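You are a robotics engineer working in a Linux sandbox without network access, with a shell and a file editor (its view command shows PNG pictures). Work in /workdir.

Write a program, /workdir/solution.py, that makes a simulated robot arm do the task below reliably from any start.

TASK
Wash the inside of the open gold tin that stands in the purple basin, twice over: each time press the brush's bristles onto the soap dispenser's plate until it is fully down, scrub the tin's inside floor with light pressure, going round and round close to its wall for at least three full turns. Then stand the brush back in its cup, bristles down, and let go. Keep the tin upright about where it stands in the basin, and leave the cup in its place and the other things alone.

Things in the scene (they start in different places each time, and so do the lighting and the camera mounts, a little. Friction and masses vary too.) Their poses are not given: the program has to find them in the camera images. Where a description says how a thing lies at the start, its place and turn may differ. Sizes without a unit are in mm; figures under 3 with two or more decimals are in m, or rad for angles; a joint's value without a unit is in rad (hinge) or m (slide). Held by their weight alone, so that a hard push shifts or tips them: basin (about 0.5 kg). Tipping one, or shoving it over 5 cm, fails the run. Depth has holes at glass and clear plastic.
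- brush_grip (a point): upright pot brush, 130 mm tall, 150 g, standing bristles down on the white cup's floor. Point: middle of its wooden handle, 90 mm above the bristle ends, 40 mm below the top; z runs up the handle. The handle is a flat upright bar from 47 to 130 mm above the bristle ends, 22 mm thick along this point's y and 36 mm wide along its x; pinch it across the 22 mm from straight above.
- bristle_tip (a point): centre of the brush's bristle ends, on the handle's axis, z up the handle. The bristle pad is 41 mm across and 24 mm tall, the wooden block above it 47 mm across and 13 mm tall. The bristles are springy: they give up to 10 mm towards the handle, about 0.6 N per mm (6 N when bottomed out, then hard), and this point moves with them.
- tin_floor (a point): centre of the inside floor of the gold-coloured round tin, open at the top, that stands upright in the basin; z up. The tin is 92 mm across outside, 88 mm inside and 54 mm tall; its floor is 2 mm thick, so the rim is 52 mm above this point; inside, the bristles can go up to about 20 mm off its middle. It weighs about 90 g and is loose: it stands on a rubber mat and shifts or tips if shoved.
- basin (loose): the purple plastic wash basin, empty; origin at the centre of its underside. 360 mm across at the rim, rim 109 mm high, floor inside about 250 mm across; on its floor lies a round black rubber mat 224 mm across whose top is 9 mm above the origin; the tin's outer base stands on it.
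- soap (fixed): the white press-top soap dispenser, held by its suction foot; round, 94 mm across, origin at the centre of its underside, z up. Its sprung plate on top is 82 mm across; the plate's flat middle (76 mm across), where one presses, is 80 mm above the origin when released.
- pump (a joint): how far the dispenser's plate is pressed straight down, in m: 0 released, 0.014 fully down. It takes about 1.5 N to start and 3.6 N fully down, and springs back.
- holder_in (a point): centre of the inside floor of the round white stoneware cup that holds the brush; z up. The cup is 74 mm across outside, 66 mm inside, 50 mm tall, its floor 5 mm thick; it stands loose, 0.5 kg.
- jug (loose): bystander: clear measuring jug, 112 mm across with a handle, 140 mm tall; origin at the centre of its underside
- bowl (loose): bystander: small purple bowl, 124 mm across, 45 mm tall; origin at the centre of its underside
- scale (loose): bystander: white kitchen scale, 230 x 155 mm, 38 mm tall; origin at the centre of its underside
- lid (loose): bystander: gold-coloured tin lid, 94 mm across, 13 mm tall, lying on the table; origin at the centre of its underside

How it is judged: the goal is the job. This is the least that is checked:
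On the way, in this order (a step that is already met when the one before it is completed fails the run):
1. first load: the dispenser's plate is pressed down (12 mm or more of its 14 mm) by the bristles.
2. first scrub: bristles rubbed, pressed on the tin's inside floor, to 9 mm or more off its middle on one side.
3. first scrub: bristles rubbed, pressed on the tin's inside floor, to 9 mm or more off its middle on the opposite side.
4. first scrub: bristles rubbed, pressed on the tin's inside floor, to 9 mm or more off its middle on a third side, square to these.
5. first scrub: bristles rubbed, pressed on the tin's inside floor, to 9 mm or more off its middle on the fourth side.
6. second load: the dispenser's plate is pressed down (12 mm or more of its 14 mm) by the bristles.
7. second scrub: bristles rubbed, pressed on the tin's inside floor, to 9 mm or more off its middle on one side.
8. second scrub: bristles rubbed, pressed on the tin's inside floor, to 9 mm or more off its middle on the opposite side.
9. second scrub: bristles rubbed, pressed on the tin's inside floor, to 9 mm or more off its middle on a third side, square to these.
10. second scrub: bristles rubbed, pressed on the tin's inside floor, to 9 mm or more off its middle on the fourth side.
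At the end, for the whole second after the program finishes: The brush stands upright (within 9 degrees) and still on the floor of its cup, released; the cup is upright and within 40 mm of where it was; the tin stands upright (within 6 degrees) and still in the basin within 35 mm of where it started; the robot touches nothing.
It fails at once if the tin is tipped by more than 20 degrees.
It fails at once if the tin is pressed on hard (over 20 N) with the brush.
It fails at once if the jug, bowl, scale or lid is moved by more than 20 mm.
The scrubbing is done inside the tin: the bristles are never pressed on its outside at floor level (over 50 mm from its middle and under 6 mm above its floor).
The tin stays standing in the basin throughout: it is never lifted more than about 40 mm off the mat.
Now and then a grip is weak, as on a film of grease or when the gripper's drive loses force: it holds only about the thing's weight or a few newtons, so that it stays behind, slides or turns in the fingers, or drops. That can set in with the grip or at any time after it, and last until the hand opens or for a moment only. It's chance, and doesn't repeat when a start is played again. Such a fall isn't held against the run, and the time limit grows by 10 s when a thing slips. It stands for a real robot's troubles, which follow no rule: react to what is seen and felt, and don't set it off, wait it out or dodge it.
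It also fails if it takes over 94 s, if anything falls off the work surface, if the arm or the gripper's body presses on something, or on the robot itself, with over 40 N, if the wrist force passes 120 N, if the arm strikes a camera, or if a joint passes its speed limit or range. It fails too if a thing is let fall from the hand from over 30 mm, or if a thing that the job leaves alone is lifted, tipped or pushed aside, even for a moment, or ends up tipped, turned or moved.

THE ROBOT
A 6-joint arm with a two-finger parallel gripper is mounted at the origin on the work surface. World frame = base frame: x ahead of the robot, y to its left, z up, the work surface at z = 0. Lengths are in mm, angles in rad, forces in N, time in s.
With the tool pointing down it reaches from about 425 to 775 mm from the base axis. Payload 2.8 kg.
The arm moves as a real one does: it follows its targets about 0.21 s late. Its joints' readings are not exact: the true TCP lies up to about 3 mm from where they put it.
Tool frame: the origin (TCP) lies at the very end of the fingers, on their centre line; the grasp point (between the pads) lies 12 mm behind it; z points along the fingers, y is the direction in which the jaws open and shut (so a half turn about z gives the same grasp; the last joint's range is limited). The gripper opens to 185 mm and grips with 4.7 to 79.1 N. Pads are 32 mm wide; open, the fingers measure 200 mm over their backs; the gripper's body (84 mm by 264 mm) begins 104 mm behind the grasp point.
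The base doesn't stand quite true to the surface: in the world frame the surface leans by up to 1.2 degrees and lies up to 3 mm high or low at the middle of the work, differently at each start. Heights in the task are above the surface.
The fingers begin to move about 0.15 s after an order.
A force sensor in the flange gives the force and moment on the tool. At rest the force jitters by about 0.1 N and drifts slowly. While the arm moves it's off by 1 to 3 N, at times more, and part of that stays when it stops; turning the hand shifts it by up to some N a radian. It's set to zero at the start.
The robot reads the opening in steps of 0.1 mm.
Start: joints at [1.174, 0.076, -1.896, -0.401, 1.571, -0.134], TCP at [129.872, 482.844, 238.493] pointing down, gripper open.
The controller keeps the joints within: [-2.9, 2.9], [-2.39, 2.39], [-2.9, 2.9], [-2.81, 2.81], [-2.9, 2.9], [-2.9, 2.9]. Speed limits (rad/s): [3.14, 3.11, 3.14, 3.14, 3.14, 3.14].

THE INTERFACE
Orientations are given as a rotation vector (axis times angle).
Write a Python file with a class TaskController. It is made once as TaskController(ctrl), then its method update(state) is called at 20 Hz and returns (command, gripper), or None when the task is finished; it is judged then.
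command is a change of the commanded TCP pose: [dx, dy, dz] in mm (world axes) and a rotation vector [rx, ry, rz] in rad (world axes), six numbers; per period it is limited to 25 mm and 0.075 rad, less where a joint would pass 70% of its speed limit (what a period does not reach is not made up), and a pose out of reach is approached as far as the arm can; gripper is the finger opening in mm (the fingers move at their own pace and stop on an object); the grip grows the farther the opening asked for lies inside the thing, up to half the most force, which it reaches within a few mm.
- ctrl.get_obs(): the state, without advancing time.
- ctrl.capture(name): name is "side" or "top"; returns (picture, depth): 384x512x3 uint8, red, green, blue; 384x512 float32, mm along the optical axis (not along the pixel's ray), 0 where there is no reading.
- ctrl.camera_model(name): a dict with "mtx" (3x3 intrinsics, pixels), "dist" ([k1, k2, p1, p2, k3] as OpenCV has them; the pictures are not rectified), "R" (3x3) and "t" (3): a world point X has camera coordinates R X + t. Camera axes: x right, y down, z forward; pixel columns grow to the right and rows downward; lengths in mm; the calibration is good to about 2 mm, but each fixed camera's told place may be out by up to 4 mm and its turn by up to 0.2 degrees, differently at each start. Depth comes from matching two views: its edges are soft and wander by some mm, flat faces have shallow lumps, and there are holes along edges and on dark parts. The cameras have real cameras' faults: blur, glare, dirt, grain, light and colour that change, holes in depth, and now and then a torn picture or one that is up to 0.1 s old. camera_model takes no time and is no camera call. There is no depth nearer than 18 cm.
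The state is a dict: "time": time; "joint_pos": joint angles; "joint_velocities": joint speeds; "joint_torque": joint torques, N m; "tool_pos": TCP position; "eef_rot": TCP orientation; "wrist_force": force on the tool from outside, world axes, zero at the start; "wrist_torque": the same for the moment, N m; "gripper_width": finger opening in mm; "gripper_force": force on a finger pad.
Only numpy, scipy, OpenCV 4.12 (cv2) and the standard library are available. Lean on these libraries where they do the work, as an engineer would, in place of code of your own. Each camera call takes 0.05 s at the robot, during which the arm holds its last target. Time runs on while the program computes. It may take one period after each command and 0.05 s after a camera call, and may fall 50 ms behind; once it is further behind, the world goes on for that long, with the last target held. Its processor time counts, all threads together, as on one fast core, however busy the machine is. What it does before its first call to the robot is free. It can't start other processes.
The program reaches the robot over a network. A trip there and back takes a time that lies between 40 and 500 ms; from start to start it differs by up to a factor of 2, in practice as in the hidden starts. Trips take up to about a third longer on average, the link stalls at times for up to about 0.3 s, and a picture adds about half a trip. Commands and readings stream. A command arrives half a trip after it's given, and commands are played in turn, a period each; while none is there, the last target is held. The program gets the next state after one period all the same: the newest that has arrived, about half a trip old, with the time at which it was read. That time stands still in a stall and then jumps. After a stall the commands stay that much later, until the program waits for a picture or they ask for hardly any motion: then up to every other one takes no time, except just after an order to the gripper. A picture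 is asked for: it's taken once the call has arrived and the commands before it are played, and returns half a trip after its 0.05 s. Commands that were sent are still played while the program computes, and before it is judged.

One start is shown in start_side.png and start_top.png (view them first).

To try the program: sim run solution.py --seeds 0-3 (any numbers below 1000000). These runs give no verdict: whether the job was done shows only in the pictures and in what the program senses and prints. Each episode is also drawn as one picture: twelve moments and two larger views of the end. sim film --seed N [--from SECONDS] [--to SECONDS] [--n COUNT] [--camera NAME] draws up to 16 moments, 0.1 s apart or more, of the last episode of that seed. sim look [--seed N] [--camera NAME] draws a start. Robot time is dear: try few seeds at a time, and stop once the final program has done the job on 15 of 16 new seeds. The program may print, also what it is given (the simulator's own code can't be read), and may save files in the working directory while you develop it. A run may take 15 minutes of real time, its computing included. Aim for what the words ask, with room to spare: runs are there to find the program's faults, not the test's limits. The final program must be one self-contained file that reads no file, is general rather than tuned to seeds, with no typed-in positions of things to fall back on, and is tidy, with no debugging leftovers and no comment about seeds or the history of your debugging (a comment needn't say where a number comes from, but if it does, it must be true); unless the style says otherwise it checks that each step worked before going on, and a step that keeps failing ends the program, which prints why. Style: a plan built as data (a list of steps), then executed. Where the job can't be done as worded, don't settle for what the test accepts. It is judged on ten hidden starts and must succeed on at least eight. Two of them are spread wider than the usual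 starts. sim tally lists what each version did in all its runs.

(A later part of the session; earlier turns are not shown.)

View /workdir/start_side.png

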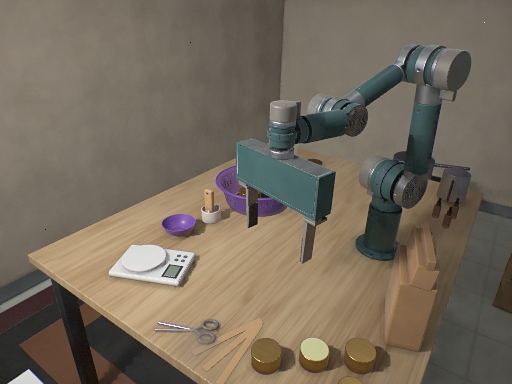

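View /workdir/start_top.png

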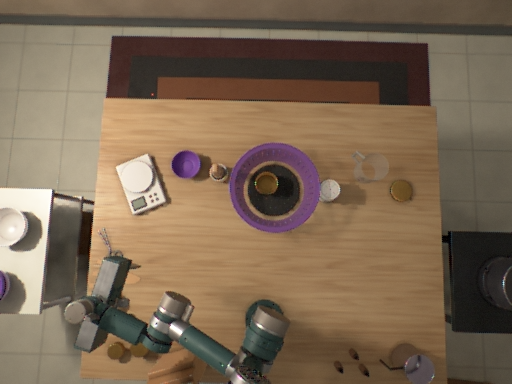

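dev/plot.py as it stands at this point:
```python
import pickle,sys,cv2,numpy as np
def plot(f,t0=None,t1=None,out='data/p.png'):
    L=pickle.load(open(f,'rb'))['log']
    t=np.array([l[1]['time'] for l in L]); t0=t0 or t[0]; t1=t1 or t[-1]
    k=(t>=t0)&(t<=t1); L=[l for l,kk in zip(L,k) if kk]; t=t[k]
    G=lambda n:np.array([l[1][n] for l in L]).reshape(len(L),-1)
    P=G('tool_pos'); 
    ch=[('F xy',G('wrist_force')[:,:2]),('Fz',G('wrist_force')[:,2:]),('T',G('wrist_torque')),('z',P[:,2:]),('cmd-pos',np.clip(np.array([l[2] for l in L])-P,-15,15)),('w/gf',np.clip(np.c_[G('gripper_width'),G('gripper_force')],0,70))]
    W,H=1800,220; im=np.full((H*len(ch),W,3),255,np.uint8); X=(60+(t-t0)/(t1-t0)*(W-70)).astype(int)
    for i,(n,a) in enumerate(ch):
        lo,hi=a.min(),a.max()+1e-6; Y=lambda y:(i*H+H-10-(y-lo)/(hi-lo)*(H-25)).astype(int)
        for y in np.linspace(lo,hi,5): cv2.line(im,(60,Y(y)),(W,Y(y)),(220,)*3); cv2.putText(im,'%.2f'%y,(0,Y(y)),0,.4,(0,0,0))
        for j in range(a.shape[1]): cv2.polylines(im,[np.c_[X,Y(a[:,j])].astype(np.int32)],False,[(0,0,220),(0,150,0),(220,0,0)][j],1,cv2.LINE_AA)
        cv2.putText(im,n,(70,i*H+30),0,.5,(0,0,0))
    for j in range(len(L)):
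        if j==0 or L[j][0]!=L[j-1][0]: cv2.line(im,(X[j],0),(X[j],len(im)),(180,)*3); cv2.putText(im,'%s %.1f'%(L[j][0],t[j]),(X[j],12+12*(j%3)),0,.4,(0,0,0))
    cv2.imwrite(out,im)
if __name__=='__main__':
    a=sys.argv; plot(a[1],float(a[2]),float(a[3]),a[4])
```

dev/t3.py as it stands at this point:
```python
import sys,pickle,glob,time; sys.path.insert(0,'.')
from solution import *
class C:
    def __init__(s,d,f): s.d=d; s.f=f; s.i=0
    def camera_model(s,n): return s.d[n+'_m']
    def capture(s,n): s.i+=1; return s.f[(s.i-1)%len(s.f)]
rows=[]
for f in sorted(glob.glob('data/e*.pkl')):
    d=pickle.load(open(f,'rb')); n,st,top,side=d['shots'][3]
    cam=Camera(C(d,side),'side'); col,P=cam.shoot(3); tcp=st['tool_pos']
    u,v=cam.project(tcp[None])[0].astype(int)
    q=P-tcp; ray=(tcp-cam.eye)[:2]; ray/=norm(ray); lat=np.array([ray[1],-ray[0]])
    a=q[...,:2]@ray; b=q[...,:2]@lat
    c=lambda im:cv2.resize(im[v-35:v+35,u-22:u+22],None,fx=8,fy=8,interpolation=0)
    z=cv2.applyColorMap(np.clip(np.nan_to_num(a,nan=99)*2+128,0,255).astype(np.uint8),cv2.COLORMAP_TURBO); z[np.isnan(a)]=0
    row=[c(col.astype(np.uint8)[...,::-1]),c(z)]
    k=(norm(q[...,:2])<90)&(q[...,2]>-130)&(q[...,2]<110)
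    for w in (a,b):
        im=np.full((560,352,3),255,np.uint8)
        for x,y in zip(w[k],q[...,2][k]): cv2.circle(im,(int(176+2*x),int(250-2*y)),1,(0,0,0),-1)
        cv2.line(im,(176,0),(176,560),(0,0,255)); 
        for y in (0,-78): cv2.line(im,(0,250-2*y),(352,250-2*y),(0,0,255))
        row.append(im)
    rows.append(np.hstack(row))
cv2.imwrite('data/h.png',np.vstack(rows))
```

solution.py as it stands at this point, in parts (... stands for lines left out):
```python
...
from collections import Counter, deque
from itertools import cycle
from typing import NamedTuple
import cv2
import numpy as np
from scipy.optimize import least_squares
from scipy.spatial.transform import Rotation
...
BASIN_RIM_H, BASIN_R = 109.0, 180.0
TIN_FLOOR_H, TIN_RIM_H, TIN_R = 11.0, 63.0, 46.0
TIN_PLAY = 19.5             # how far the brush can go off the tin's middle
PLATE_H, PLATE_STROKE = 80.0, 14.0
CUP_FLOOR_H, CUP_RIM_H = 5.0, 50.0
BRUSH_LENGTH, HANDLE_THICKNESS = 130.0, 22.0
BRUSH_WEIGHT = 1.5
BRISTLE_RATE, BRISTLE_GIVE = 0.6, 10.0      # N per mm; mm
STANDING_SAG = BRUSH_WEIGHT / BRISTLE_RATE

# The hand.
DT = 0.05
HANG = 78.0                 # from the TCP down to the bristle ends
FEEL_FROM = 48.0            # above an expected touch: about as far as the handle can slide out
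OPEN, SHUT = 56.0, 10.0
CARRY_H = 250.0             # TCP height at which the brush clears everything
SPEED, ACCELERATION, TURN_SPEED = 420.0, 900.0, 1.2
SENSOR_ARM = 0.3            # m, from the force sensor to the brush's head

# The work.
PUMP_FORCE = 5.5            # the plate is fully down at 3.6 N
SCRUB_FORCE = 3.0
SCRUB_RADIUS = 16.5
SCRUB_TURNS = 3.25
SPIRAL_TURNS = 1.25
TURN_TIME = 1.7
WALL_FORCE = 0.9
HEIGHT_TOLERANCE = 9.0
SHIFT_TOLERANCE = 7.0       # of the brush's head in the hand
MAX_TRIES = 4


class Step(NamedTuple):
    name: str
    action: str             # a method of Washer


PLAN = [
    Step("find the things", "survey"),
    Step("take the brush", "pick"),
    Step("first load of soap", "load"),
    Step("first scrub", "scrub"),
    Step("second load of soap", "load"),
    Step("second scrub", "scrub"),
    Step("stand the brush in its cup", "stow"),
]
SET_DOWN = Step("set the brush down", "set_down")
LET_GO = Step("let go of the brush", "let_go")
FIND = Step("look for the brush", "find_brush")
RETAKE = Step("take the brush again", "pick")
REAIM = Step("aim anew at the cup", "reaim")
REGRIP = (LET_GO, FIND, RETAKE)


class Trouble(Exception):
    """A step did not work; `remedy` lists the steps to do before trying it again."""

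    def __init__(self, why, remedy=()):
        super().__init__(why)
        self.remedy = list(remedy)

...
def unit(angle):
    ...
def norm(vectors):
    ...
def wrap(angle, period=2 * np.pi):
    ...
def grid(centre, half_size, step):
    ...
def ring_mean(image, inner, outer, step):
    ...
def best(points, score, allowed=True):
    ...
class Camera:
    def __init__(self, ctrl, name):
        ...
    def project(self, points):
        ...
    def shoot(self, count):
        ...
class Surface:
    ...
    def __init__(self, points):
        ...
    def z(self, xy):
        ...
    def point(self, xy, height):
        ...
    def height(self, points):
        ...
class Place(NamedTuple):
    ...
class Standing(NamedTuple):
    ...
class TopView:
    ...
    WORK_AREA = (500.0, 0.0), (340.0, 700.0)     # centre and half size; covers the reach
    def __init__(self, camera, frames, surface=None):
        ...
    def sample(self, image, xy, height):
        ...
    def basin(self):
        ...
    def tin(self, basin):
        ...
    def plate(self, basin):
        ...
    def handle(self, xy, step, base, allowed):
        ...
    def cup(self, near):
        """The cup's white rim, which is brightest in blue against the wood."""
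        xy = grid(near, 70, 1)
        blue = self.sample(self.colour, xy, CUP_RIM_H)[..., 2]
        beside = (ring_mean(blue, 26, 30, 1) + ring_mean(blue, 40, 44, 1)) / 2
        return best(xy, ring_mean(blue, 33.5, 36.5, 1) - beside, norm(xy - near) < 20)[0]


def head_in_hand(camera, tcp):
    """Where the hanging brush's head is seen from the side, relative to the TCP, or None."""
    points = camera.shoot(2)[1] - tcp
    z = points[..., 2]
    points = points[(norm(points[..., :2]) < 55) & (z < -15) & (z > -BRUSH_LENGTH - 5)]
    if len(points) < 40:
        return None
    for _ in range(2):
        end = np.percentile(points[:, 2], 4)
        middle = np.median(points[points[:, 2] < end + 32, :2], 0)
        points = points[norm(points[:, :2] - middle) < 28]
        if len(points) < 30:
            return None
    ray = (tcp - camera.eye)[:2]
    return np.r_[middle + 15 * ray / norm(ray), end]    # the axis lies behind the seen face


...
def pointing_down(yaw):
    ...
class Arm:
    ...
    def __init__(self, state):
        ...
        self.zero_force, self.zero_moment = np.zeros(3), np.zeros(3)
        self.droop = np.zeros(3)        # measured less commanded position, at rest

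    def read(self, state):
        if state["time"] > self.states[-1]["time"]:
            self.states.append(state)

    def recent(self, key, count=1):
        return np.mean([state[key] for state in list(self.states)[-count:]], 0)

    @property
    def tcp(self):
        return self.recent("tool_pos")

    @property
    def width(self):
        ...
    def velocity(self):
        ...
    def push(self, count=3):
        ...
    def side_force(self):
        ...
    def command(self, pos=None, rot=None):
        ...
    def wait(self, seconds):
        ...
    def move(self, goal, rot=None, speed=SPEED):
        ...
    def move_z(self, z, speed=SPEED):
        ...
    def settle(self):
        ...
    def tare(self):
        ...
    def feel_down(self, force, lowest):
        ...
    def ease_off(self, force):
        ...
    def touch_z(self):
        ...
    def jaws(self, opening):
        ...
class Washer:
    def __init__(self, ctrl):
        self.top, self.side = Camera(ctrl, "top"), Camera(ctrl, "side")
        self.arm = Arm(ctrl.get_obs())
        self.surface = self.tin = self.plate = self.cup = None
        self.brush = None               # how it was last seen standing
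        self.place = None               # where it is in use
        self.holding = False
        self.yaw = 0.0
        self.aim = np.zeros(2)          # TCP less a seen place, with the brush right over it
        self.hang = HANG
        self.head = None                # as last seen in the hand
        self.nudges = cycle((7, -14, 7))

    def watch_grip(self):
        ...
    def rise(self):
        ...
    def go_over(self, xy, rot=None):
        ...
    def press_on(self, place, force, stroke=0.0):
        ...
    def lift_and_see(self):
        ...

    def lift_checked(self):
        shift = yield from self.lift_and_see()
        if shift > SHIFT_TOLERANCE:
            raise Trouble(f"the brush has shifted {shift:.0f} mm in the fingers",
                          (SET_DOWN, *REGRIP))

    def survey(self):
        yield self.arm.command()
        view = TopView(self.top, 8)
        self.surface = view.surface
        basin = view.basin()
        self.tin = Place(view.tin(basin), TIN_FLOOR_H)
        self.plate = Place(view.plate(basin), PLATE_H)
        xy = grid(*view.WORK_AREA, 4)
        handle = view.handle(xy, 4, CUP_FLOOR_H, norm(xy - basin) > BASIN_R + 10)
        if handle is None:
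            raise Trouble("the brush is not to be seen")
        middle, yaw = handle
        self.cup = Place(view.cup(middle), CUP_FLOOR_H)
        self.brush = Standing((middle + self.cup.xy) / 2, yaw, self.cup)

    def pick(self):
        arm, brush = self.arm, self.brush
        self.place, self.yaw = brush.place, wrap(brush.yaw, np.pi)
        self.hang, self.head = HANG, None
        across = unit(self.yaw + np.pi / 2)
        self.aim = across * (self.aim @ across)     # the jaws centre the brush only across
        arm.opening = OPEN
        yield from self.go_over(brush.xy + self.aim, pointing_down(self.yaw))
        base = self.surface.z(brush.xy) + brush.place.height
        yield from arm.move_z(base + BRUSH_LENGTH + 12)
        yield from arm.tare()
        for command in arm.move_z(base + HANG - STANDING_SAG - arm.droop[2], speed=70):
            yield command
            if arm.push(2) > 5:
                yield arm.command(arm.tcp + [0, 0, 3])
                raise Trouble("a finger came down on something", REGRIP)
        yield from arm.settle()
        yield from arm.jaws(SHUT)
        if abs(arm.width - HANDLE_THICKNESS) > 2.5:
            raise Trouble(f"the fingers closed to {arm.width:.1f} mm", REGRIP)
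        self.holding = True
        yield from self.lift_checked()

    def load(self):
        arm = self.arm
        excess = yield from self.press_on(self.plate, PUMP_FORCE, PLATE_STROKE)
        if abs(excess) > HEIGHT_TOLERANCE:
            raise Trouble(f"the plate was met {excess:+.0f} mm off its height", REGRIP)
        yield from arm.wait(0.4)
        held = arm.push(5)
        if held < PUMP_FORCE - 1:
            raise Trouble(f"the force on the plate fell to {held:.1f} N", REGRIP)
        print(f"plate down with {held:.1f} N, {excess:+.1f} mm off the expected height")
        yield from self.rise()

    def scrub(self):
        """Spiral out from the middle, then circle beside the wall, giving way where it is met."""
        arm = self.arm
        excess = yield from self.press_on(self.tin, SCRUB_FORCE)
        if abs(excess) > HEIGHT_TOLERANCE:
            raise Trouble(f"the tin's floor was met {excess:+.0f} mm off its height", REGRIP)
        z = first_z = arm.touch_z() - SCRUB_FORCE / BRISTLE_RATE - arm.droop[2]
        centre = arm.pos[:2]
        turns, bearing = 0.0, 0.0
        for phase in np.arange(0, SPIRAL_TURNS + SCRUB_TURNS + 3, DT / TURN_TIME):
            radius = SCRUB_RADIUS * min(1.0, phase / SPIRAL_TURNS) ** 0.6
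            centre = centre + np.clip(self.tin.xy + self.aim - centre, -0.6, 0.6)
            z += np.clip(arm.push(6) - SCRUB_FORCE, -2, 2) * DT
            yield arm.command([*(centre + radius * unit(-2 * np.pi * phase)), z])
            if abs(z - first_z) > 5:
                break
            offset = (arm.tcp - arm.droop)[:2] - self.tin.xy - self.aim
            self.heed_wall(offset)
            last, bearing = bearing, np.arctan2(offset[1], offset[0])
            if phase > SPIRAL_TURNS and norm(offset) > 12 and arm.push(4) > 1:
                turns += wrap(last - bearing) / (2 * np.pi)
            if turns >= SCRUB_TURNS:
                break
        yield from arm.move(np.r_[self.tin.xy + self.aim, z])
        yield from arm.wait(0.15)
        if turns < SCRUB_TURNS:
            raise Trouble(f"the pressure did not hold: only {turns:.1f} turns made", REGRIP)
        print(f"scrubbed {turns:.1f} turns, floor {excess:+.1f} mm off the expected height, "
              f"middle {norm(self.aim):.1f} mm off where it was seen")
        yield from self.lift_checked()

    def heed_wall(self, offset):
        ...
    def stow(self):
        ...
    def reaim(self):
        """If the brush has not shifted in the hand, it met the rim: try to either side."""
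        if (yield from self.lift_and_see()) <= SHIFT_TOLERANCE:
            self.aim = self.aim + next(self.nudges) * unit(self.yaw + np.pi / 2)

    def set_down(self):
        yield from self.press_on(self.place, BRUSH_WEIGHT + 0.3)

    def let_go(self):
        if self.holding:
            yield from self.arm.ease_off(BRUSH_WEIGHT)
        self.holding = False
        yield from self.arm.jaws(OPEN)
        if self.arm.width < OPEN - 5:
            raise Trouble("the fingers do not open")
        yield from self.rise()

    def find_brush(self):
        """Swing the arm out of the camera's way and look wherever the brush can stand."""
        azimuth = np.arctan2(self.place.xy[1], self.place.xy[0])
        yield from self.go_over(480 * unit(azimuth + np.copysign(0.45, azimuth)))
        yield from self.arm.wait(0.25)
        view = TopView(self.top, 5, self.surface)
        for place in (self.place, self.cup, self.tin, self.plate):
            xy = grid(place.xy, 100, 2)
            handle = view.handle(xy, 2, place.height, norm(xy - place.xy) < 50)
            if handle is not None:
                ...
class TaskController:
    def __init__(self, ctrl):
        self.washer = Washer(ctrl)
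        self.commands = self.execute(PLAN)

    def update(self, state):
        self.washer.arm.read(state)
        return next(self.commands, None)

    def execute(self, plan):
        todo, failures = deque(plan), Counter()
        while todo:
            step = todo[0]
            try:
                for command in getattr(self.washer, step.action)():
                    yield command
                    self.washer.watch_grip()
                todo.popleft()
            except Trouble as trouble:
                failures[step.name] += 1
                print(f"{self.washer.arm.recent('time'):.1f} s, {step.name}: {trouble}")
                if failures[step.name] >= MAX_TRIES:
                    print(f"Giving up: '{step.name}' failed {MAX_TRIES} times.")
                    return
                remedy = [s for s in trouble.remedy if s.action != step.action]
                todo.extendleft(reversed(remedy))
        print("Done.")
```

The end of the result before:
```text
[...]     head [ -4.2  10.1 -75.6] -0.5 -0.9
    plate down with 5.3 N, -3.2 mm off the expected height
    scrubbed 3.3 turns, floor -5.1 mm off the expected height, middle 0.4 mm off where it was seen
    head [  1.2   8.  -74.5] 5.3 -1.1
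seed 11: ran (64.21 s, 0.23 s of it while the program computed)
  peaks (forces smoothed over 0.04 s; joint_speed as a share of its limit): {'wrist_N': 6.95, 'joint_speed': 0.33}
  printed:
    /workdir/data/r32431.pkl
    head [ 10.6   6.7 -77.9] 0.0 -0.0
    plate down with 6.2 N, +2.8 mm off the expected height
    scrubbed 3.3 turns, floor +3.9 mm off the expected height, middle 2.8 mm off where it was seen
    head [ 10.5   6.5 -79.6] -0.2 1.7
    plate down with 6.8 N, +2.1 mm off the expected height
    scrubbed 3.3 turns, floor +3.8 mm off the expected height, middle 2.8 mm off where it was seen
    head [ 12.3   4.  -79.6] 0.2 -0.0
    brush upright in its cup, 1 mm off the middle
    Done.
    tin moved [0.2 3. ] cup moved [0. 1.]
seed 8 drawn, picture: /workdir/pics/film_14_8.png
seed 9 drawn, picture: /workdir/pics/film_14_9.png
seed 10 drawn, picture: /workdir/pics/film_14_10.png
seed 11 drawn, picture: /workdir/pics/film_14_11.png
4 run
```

```bash
cd /workdir; python3 dev/plot.py data/r26934.pkl 0 0 data/p1.png;  python3 dev/plot.py data/r7527.pkl 0 0 data/p2.png; sim tally
```

View /workdir/data/p1.png

View /workdir/data/p2.png

```text
version 1, dev/grab.py: 4 runs, on seeds 0-3; peak wrist force 0 N, highest fall 0 mm, largest shift of a thing to be left alone 0 mm
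version 2, dev/exp.py: 2 runs, on seeds 0-1; peak wrist force 23 N, highest fall 0 mm, largest shift of a thing to be left alone 6 mm
version 3, dev/logged.py: 4 runs, on seeds 4-7; peak wrist force 14 N, highest fall 0 mm, largest shift of a thing to be left alone 0 mm
version 4, dev/logged.py: 4 runs, on seeds 8-11; peak wrist force 8 N, highest fall 0 mm, largest shift of a thing to be left alone 3 mm
The program as it stands hasn't run.
```

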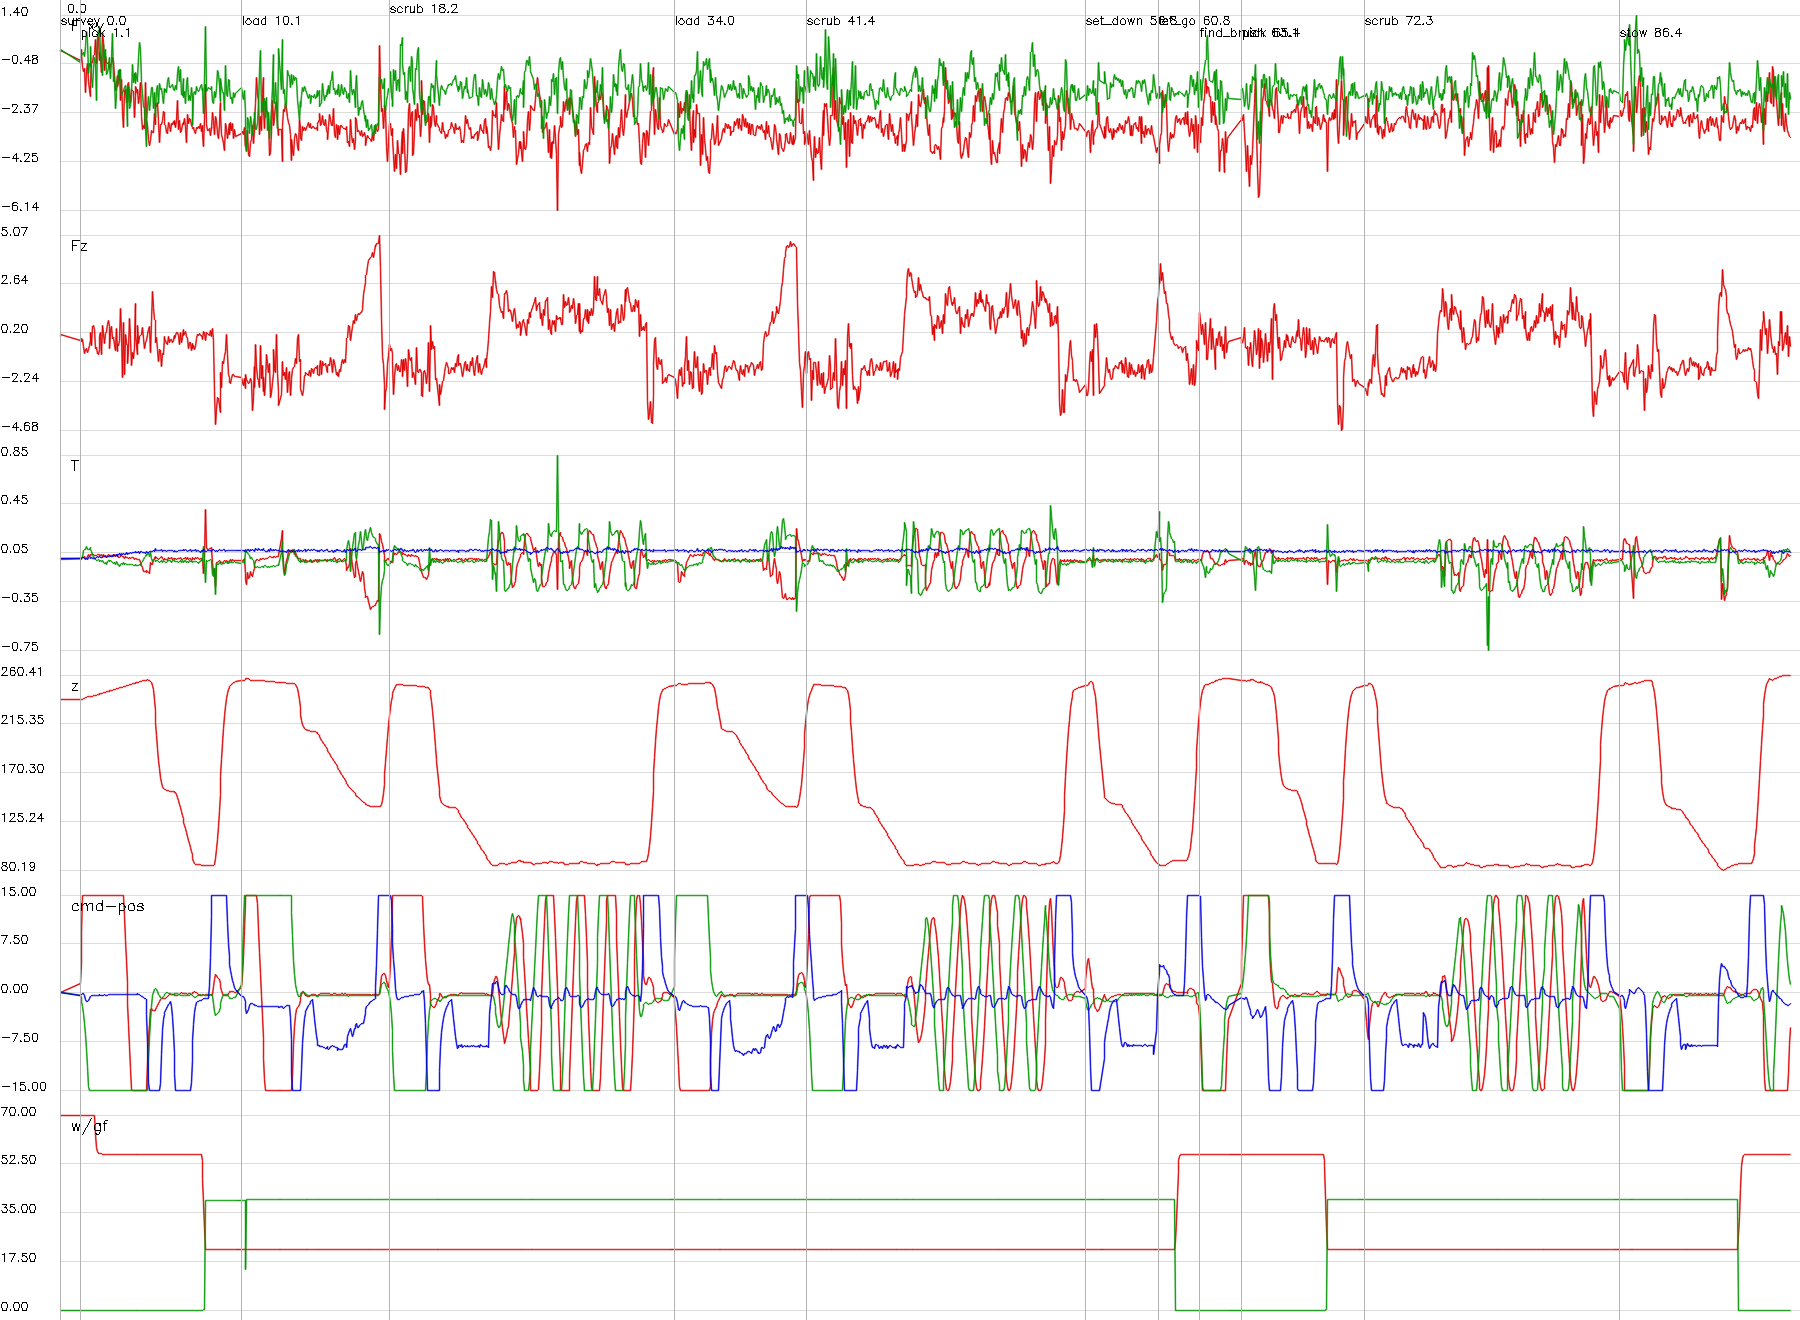

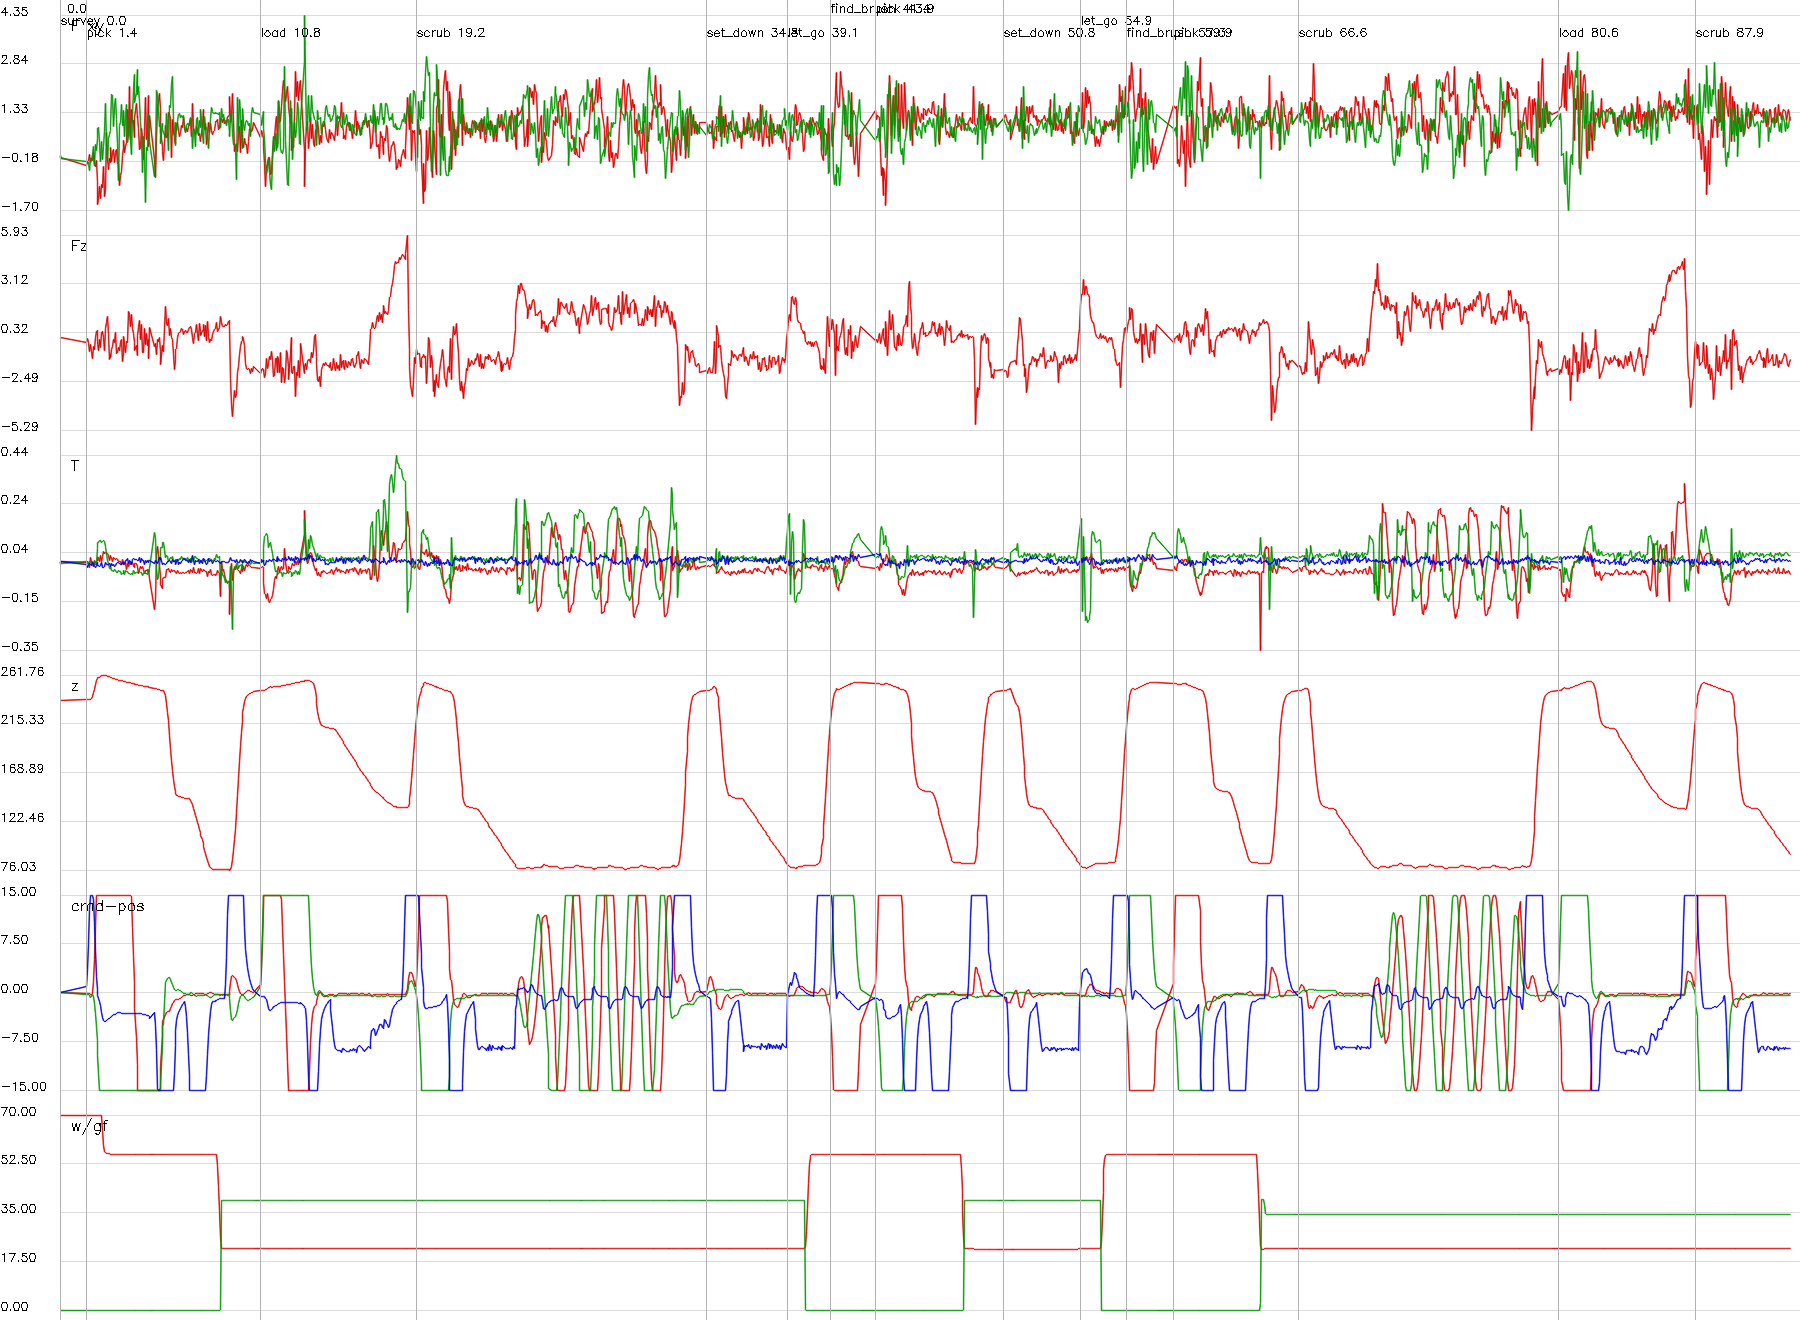

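```bash
cd /workdir; cat > dev/t3.py <<'E'
import sys,pickle,glob,time; sys.path.insert(0,'.')
from solution import *
np.set_printoptions(precision=2,suppress=True,linewidth=150)
class C:
    def __init__(s,d,f): s.d=d; s.f=f; s.i=0
    def camera_model(s,n): return s.d[n+'_m']
    def capture(s,n): s.i+=1; return s.f[(s.i-1)%len(s.f)]
def looks(f):
    d=pickle.load(open(f,'rb')); S=[c for c in d['caps'] if c[1]=='side']; out={}
    for c in S: out.setdefault(c[0],[]).append(c[2])
    for i,fr in out.items(): yield d,d['log'][i-1][1],fr,d['log'][i][1]
if __name__=='__main__':
  rows=[]
  for f in ('data/r26934.pkl','data/r7527.pkl'):
    r1=[];r2=[]
    for d,st,fr,nx in list(looks(f))[:5]:
        cam=Camera(C(d,fr),'side'); col,P=cam.shoot(2); tcp=st['tool_pos']; print(st['time'],tcp,nx['tool_pos']-tcp,st['gripper_width'],st['gripper_force'])
        u,v=cam.project(tcp[None])[0].astype(int)
        q=P-tcp; ray=(tcp-cam.eye)[:2]; ray/=norm(ray); a=q[...,:2]@ray
        c=lambda im:cv2.resize(im[v-25:v+35,u-14:u+14],None,fx=6,fy=6,interpolation=0)
        z=cv2.applyColorMap(np.clip(np.nan_to_num(a,nan=99)*2+128,0,255).astype(np.uint8),cv2.COLORMAP_TURBO); z[np.isnan(a)]=0
        r1+=[c(col.astype(np.uint8)[...,::-1]),c(z)]
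    rows.append(np.hstack(r1))
    L=d['log']; 
    for l0,l1 in zip(L,L[1:]):
        if l1[1]['gripper_width']<25 and (abs(l0[1]['gripper_force']-l1[1]['gripper_force'])>.3 or abs(l0[1]['gripper_width']-l1[1]['gripper_width'])>.05): print('  ',l1[0],l1[1]['time'],l1[1]['gripper_width'],l1[1]['gripper_force'])
  cv2.imwrite('data/h.png',np.vstack(rows))
E
python3 dev/t3.py
```

View /workdir/data/h.png

```text
9.7167 [ 506.99 -428.08  254.12] [ 0.16 -0.19  0.97] 21.816000000000003 39.43532109260559
33.7 [701.25 -95.47 249.58] [ 0.14 -0.04  0.76] 21.816000000000003 39.54986572265625
56.4667 [701.09 -96.03 249.18] [ 0.21 -0.04  1.09] 21.816000000000003 39.549983739852905
71.925 [708.1  -97.95 249.25] [ 0.22 -0.03  1.  ] 21.816000000000003 39.520676136016846
86.0583 [701.84 -96.63 249.55] [ 0.14 -0.05  0.76] 21.816000000000003 39.52058494091034
   pick 8.0667 21.816000000000003 39.373358488082886
   load 10.3 21.916999999999998 14.556367993354797
   load 10.35 21.816000000000003 39.55047369003296
   let_go 61.7833 24.947 0.0
   pick 70.225 21.816000000000003 39.60786759853363
10.3917 [ 396.15 -411.73  245.88] [ 0.23 -0.2   0.94] 21.916999999999998 39.41569805145264
34.4167 [706.05  29.64 246.17] [ 0.19 -0.08  0.97] 21.916999999999998 39.41569268703461
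50.375 [707.29  29.53 246.26] [ 0.22 -0.03  0.87] 21.816000000000003 39.43739891052246
66.2667 [704.55  29.23 246.08] [ 0.22 -0.01  1.06] 21.916999999999998 34.299132227897644
80.2333 [706.03  29.91 246.23] [0.2  0.01 0.93] 21.916999999999998 34.29942190647125
   pick 8.6917 21.916999999999998 39.421135783195496
   let_go 40.0917 22.624000000000002 0.017264207708649337
   pick 48.675 21.916999999999998 39.443015456199646
   pick 49.175 21.816000000000003 39.437904953956604
   set_down 54.8 21.916999999999998 39.440690875053406
   let_go 55.9917 24.947 0.0
   pick 64.5667 23.331 2.2154651677010406
   pick 64.6167 21.816000000000003 39.542686343193054
   pick 64.7667 21.916999999999998 37.88964807987213
   pick 64.8167 21.916999999999998 34.705100655555725
   pick 64.8667 21.916999999999998 34.347074031829834
```

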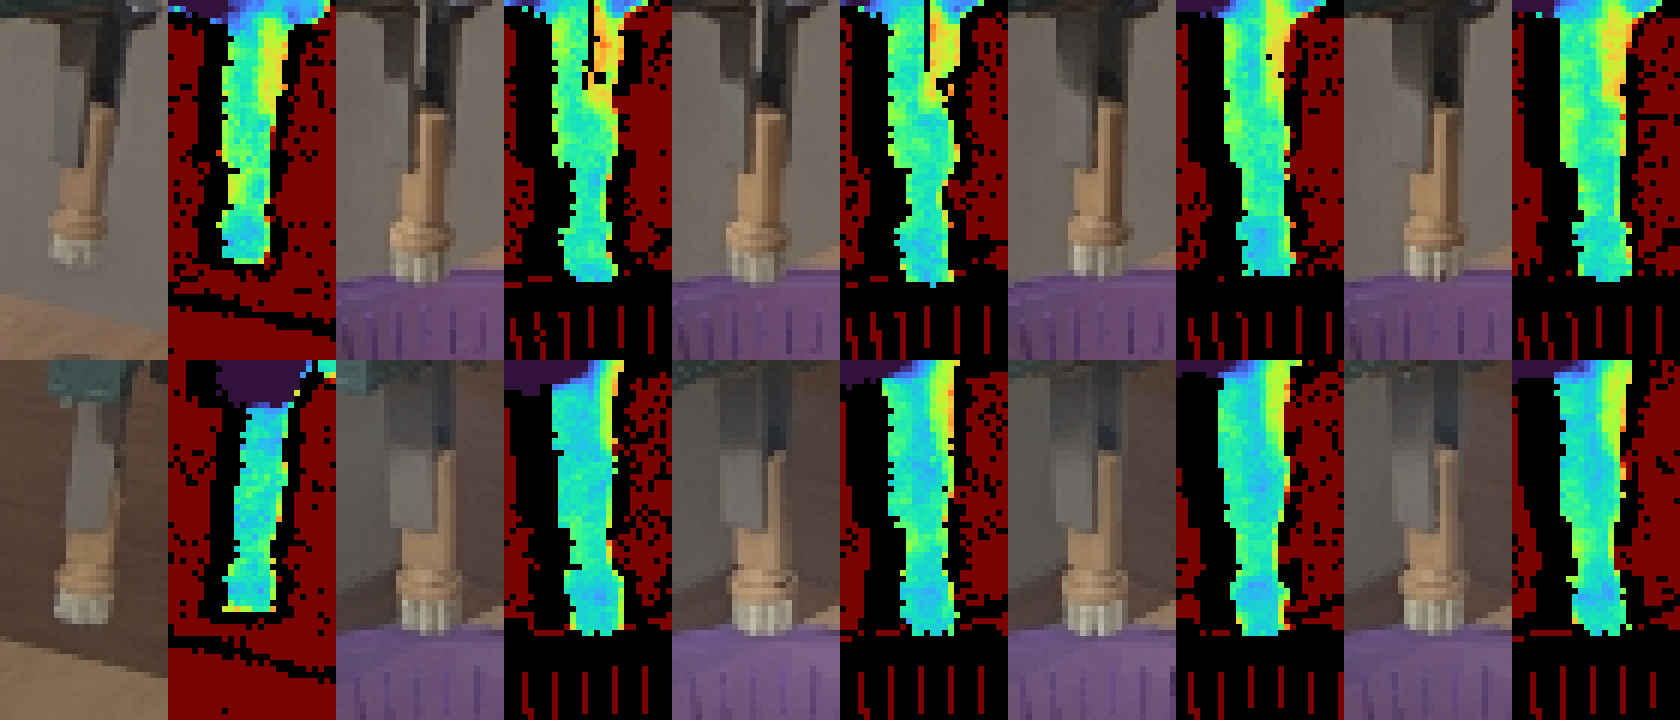

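```bash
cd /workdir; python3 - <<'E'
import pickle,glob,numpy as np
for f in sorted(glob.glob('data/[er]*.pkl')):
    L=pickle.load(open(f,'rb'))['log']; g=np.array([l[1]['gripper_force'] for l in L if l[1]['gripper_width']<22.1]); print(f,g.min().round(2),np.median(g).round(2),g.max().round(2))
s=open('solution.py').read()
def rep(a,b):
    global s
    assert s.count(a)==1,a
    s=s.replace(a,b)
rep("SHIFT_TOLERANCE = 7.0       # of the brush's head in the hand\n","SWING_TOLERANCE, SLIDE_TOLERANCE = 11.0, 16.0   # of the brush's head, as seen from the side\n")
rep('OPEN, SHUT = 56.0, 10.0','OPEN, AJAR, SHUT = 56.0, 30.0, 10.0')
rep('''    Step("take the brush", "pick"),
''','''    Step("grasp the brush", "grasp"),
    Step("lift the brush", "lift"),
''')
a=s.index('SET_DOWN = '); b=s.index('class Trouble')
s=s[:a]+'''
# Remedies: what is done before a failed step is tried again.
REGRIP = [Step("grip the standing brush afresh", "regrip")]
SET_DOWN_AND_REGRIP = [Step("set the brush down", "set_down"), *REGRIP]
GRASP_AGAIN = [Step("grasp the brush again", "grasp")]
FIND_AND_GRASP = [Step("withdraw the hand", "let_go"),
                  Step("look for the brush", "find_brush"), *GRASP_AGAIN]
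REAIM = [Step("aim anew at the cup", "reaim")]


'''+s[b:]
rep("def head_in_hand(camera, tcp):","def head_in_hand(camera, tcp, frames):")
rep("camera.shoot(2)[1]","camera.shoot(frames)[1]")
a=s.index("        self.head = None                # as last"); b=s.index("    def survey(self)")
s=s[:a]+'''        self.head = None                # where its head was seen in the hand, level part
        self.full_grip = 0.0
        self.nudges = cycle((7, -14, 7))

    def watch_grip(self):
        if self.holding and self.arm.width < HANDLE_THICKNESS - 5:
            self.holding = False
            raise Trouble("the brush has left the fingers", FIND_AND_GRASP)

    def grip_is_weak(self):
        return max(self.arm.history("gripper_force", 4)) < 0.93 * self.full_grip

    def check_grip(self, remedy):
        if self.holding and self.grip_is_weak():
            raise Trouble("the grip has lost force", remedy)

    def shut(self):
        arm = self.arm
        yield from arm.jaws(SHUT)
        if abs(arm.width - HANDLE_THICKNESS) > 2.5:
            raise Trouble(f"the fingers closed to {arm.width:.1f} mm", FIND_AND_GRASP)
        self.holding, self.hang = True, HANG
        self.full_grip = max(arm.history("gripper_force", 8))
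        arm.zero_force = arm.recent("wrist_force", 4) - [0, 0, BRUSH_WEIGHT]

    def grasp_z(self):
        """The commanded height at which the brush standing in its place is gripped."""
        base = self.surface.z(self.place.xy) + self.place.height
        return base + HANG - STANDING_SAG - self.arm.droop[2]

    def rise(self):
        z = self.surface.z(self.arm.pos[:2]) + CARRY_H
        if self.arm.pos[2] < z - 20:
            yield from self.arm.move_z(z)

    def go_over(self, xy, rot=None):
        self.check_grip(SET_DOWN_AND_REGRIP)
        yield from self.rise()
        yield from self.arm.move(self.surface.point(xy, CARRY_H), rot)

    def press_on(self, place, force, stroke=0.0):
        """Press the bristles on a place; return how much higher than expected it was met."""
        arm = self.arm
        expected = self.surface.z(place.xy) + place.height + self.hang
        if place is not self.place:
            yield from self.go_over(place.xy + self.aim)
            self.place = place
        if arm.pos[2] > expected + FEEL_FROM:
            yield from arm.move_z(expected + FEEL_FROM)
            yield from arm.tare()
        lowest = expected - stroke - force / BRISTLE_RATE - HEIGHT_TOLERANCE
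        if not (yield from arm.feel_down(force, lowest)):
            raise Trouble("the brush gives way in the fingers", REGRIP)
        return arm.touch_z() + stroke - expected

    def see_shift(self):
        """Lift the brush and see if it has moved in the hand; if so, allow for that."""
        yield from self.rise()
        yield from self.arm.settle()
        along = unit(self.yaw)          # flat pads let the head swing only along their width
        for frames in (3, 6):           # a shift has to show again in a longer look
            head = head_in_hand(self.side, self.arm.tcp, frames)
            if head is None:
                print("the brush's head is hidden from the side; going by touch")
                return False
            if self.head is None:
                self.head = head[:2]
            swing, slide = (head[:2] - self.head) @ along, -head[2] - self.hang
            print("head", head.round(1), round(swing, 1), round(slide, 1))
            if abs(swing) < SWING_TOLERANCE and abs(slide) < SLIDE_TOLERANCE:
                return False
        self.head = head[:2]
        if abs(swing) >= SWING_TOLERANCE:
            self.aim = self.aim - swing * along
            yield from self.arm.move(self.surface.point(self.place.xy + self.aim, CARRY_H))
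        if abs(slide) >= SLIDE_TOLERANCE:
            self.hang += slide
        return True

'''+s[b:]
a=s.index("    def pick(self)"); b=s.index("    def load(self)")
s=s[:a]+'''    def grasp(self):
        arm, brush = self.arm, self.brush
        self.place, self.yaw, self.head = brush.place, wrap(brush.yaw, np.pi), None
        across = unit(self.yaw + np.pi / 2)
        self.aim = across * (self.aim @ across)     # the jaws centre the brush only across
        arm.opening = OPEN
        yield from self.go_over(brush.xy + self.aim, pointing_down(self.yaw))
        yield from arm.move_z(self.grasp_z() + BRUSH_LENGTH - HANG + 14)
        yield from arm.tare()
        for command in arm.move_z(self.grasp_z(), speed=70):
            yield command
            if arm.push(2) > 5:
                yield arm.command(arm.tcp + [0, 0, 3])
                raise Trouble("a finger came down on something", FIND_AND_GRASP)
        yield from arm.settle()
        yield from self.shut()

    def lift(self):
        self.check_grip(SET_DOWN_AND_REGRIP)
        if (yield from self.see_shift()):
            raise Trouble("the brush has shifted in the fingers", SET_DOWN_AND_REGRIP)

'''+s[b:]
rep('''        print(f"plate down''','''        print(f"plate down''')
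rep('''        z = first_z = arm.touch_z()''','''        z = first_z = arm.touch_z()''')
rep("if abs(z - first_z) > 5:","if abs(z - first_z) > 5 or self.grip_is_weak():")
rep('f"the pressure did not hold: only {turns:.1f} turns made"','f"grip or pressure failed after {turns:.1f} turns"')
rep("        yield from self.lift_checked()\n","        yield from self.lift()\n")
rep("[REAIM])","REAIM)"); rep("[RETAKE])","GRASP_AGAIN)")
rep('''        if (yield from self.lift_and_see()) <= SHIFT_TOLERANCE:
            self.aim = self.aim + next(self.nudges) * unit(self.yaw + np.pi / 2)
''','''        if not (yield from self.see_shift()):
            self.aim = self.aim + next(self.nudges) * unit(self.yaw + np.pi / 2)
            yield from self.arm.move(self.surface.point(self.cup.xy + self.aim, CARRY_H))
''')
rep('''        yield from self.press_on(self.place, BRUSH_WEIGHT + 0.3)

    def let_go(self):
        if self.holding:
            yield from self.arm.ease_off(BRUSH_WEIGHT)
        self.holding = False
        yield from self.arm.jaws(OPEN)
        if self.arm.width < OPEN - 5:
            raise Trouble("the fingers do not open")
        yield from self.rise()
''','''        yield from self.press_on(self.place, BRUSH_WEIGHT + 0.3)

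    def release(self, opening):
        if self.holding:
            yield from self.arm.ease_off(BRUSH_WEIGHT)
        self.holding = False
        yield from self.arm.jaws(opening)
        if self.arm.width < opening - 4:
            raise Trouble("the fingers do not open")

    def regrip(self):
        """Let the brush stand up by itself between the fingers, and grip it at its middle."""
        yield from self.release(AJAR)
        yield from self.arm.move_z(self.grasp_z(), speed=70)
        yield from self.arm.settle()
        yield from self.shut()

    def let_go(self):
        yield from self.release(OPEN)
        yield from self.rise()
''')
rep('''    def recent(self, key, count=1):
        return np.mean([state[key] for state in list(self.states)[-count:]], 0)
''','''    def history(self, key, count):
        return [state[key] for state in list(self.states)[-count:]]

    def recent(self, key, count=1):
        return np.mean(self.history(key, count), 0)
''')
a=s.index("    def execute(self")
s=s[:a]+'''    def execute(self, plan):
        todo, remedy, failures = deque(plan), deque(), Counter()
        while todo:
            steps = remedy or todo
            step = steps[0]
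            try:
                for command in getattr(self.washer, step.action)():
                    yield command
                    self.washer.watch_grip()
                steps.popleft()
            except Trouble as trouble:
                failures[step] += 1
                print(f"{self.washer.arm.recent('time'):.1f} s, {step.name}: {trouble}")
                if failures[step] >= MAX_TRIES:
                    print(f"Giving up: '{step.name}' failed {MAX_TRIES} times.")
                    return
                if trouble.remedy:
                    remedy = deque(s for s in trouble.remedy if s.action != todo[0].action)
        print("Done.")
'''
open('solution.py','w').write(s)
E
cat > dev/inj.py <<'E'

import os as _os
_M=open('/workdir/dev/mode.txt').read().split()
def inject(s,st,r):
    # emulate a loose grip or a lost grip by overriding the finger order
    w=s.washer; tag=s.tag(); t=st['time']; h=st['tool_pos'][2]
    if not hasattr(s,'k'): s.k=0; s.t0=None
    if s.k>=len(_M): return r
    name,where,val,dur=_M[s.k].split(',')
    cond={'low':w.place is w.tin and h<92,'plate':w.place is w.plate and h<175,'any':True,'high':h>235,'mid':w.place is w.tin and 150<h<200,'cuphigh':w.place is w.cup and h<200,'tinhigh':w.place is w.tin and h>235 and w.arm.velocity[2]>50}[where]
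    if s.t0 is None and tag==name and w.holding and cond: s.t0=t; print('inject',_M[s.k],t)
    if s.t0 is not None:
        if r[1]>SHUT or t-s.t0>float(dur): s.k+=1; s.t0=None; return r
        if where in('low','plate'): w.full_grip=0
        return r[0],float(val)
    return r
E
cat > dev/inj.sh <<'E'
s=$1; shift; echo "$@" > dev/mode.txt; cat solution.py dev/wrap.py dev/inj.py > dev/injected.py; sim run dev/injected.py --seeds $s
E
sh dev/inj.sh 4 scrub,low,21.9,30
```

```text
data/e10051.pkl 39.47 39.48 39.6
data/e28815.pkl 39.39 39.48 39.5
data/r1259.pkl 39.33 39.33 39.35
data/r15261.pkl 39.54 39.54 39.56
data/r16674.pkl 39.46 39.55 39.58
data/r17825.pkl 39.31 39.36 39.39
data/r22517.pkl 39.51 39.51 39.55
data/r26934.pkl 14.56 39.55 39.61
data/r32431.pkl 18.85 39.55 39.56
data/r7527.pkl 34.3 39.42 39.54
seed 4: stopped at 0.00 s: the program stopped with an error, or used up its computing time (0.0 s)
  peaks (forces smoothed over 0.04 s; joint_speed as a share of its limit): {'wrist_N': 0.0, 'joint_speed': 0.0}
  printed:
    Traceback (most recent call last):
      File "/workdir/dev/injected.py", line 700, in update
        if r is not None: r=inject(s,st,r)
                            ~~~~~~^^^^^^^^
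      File "/workdir/dev/injected.py", line 723, in inject
        cond={'low':w.place is w.tin and h<92,'plate':w.place is w.plate and h<175,'any':True,'high':h>235,'mid':w.place is w.tin and 150<h<200,'cuphigh':w.place is w.cup and h<200,'tinhigh':w.place is w.tin and h>235 and w.arm.velocity[2]>50}[where]
                                                                                                                                                                                                                              ^^^^^^^^^^^^^^
      File "/workdir/dev/injected.py", line 313, in velocity
        before, now = self.states[-2], self.states[-1]
                      ~~~~~~~~~~~^^^^
    IndexError: deque index out of range
    /workdir/data/r22517.pkl
1 run
```

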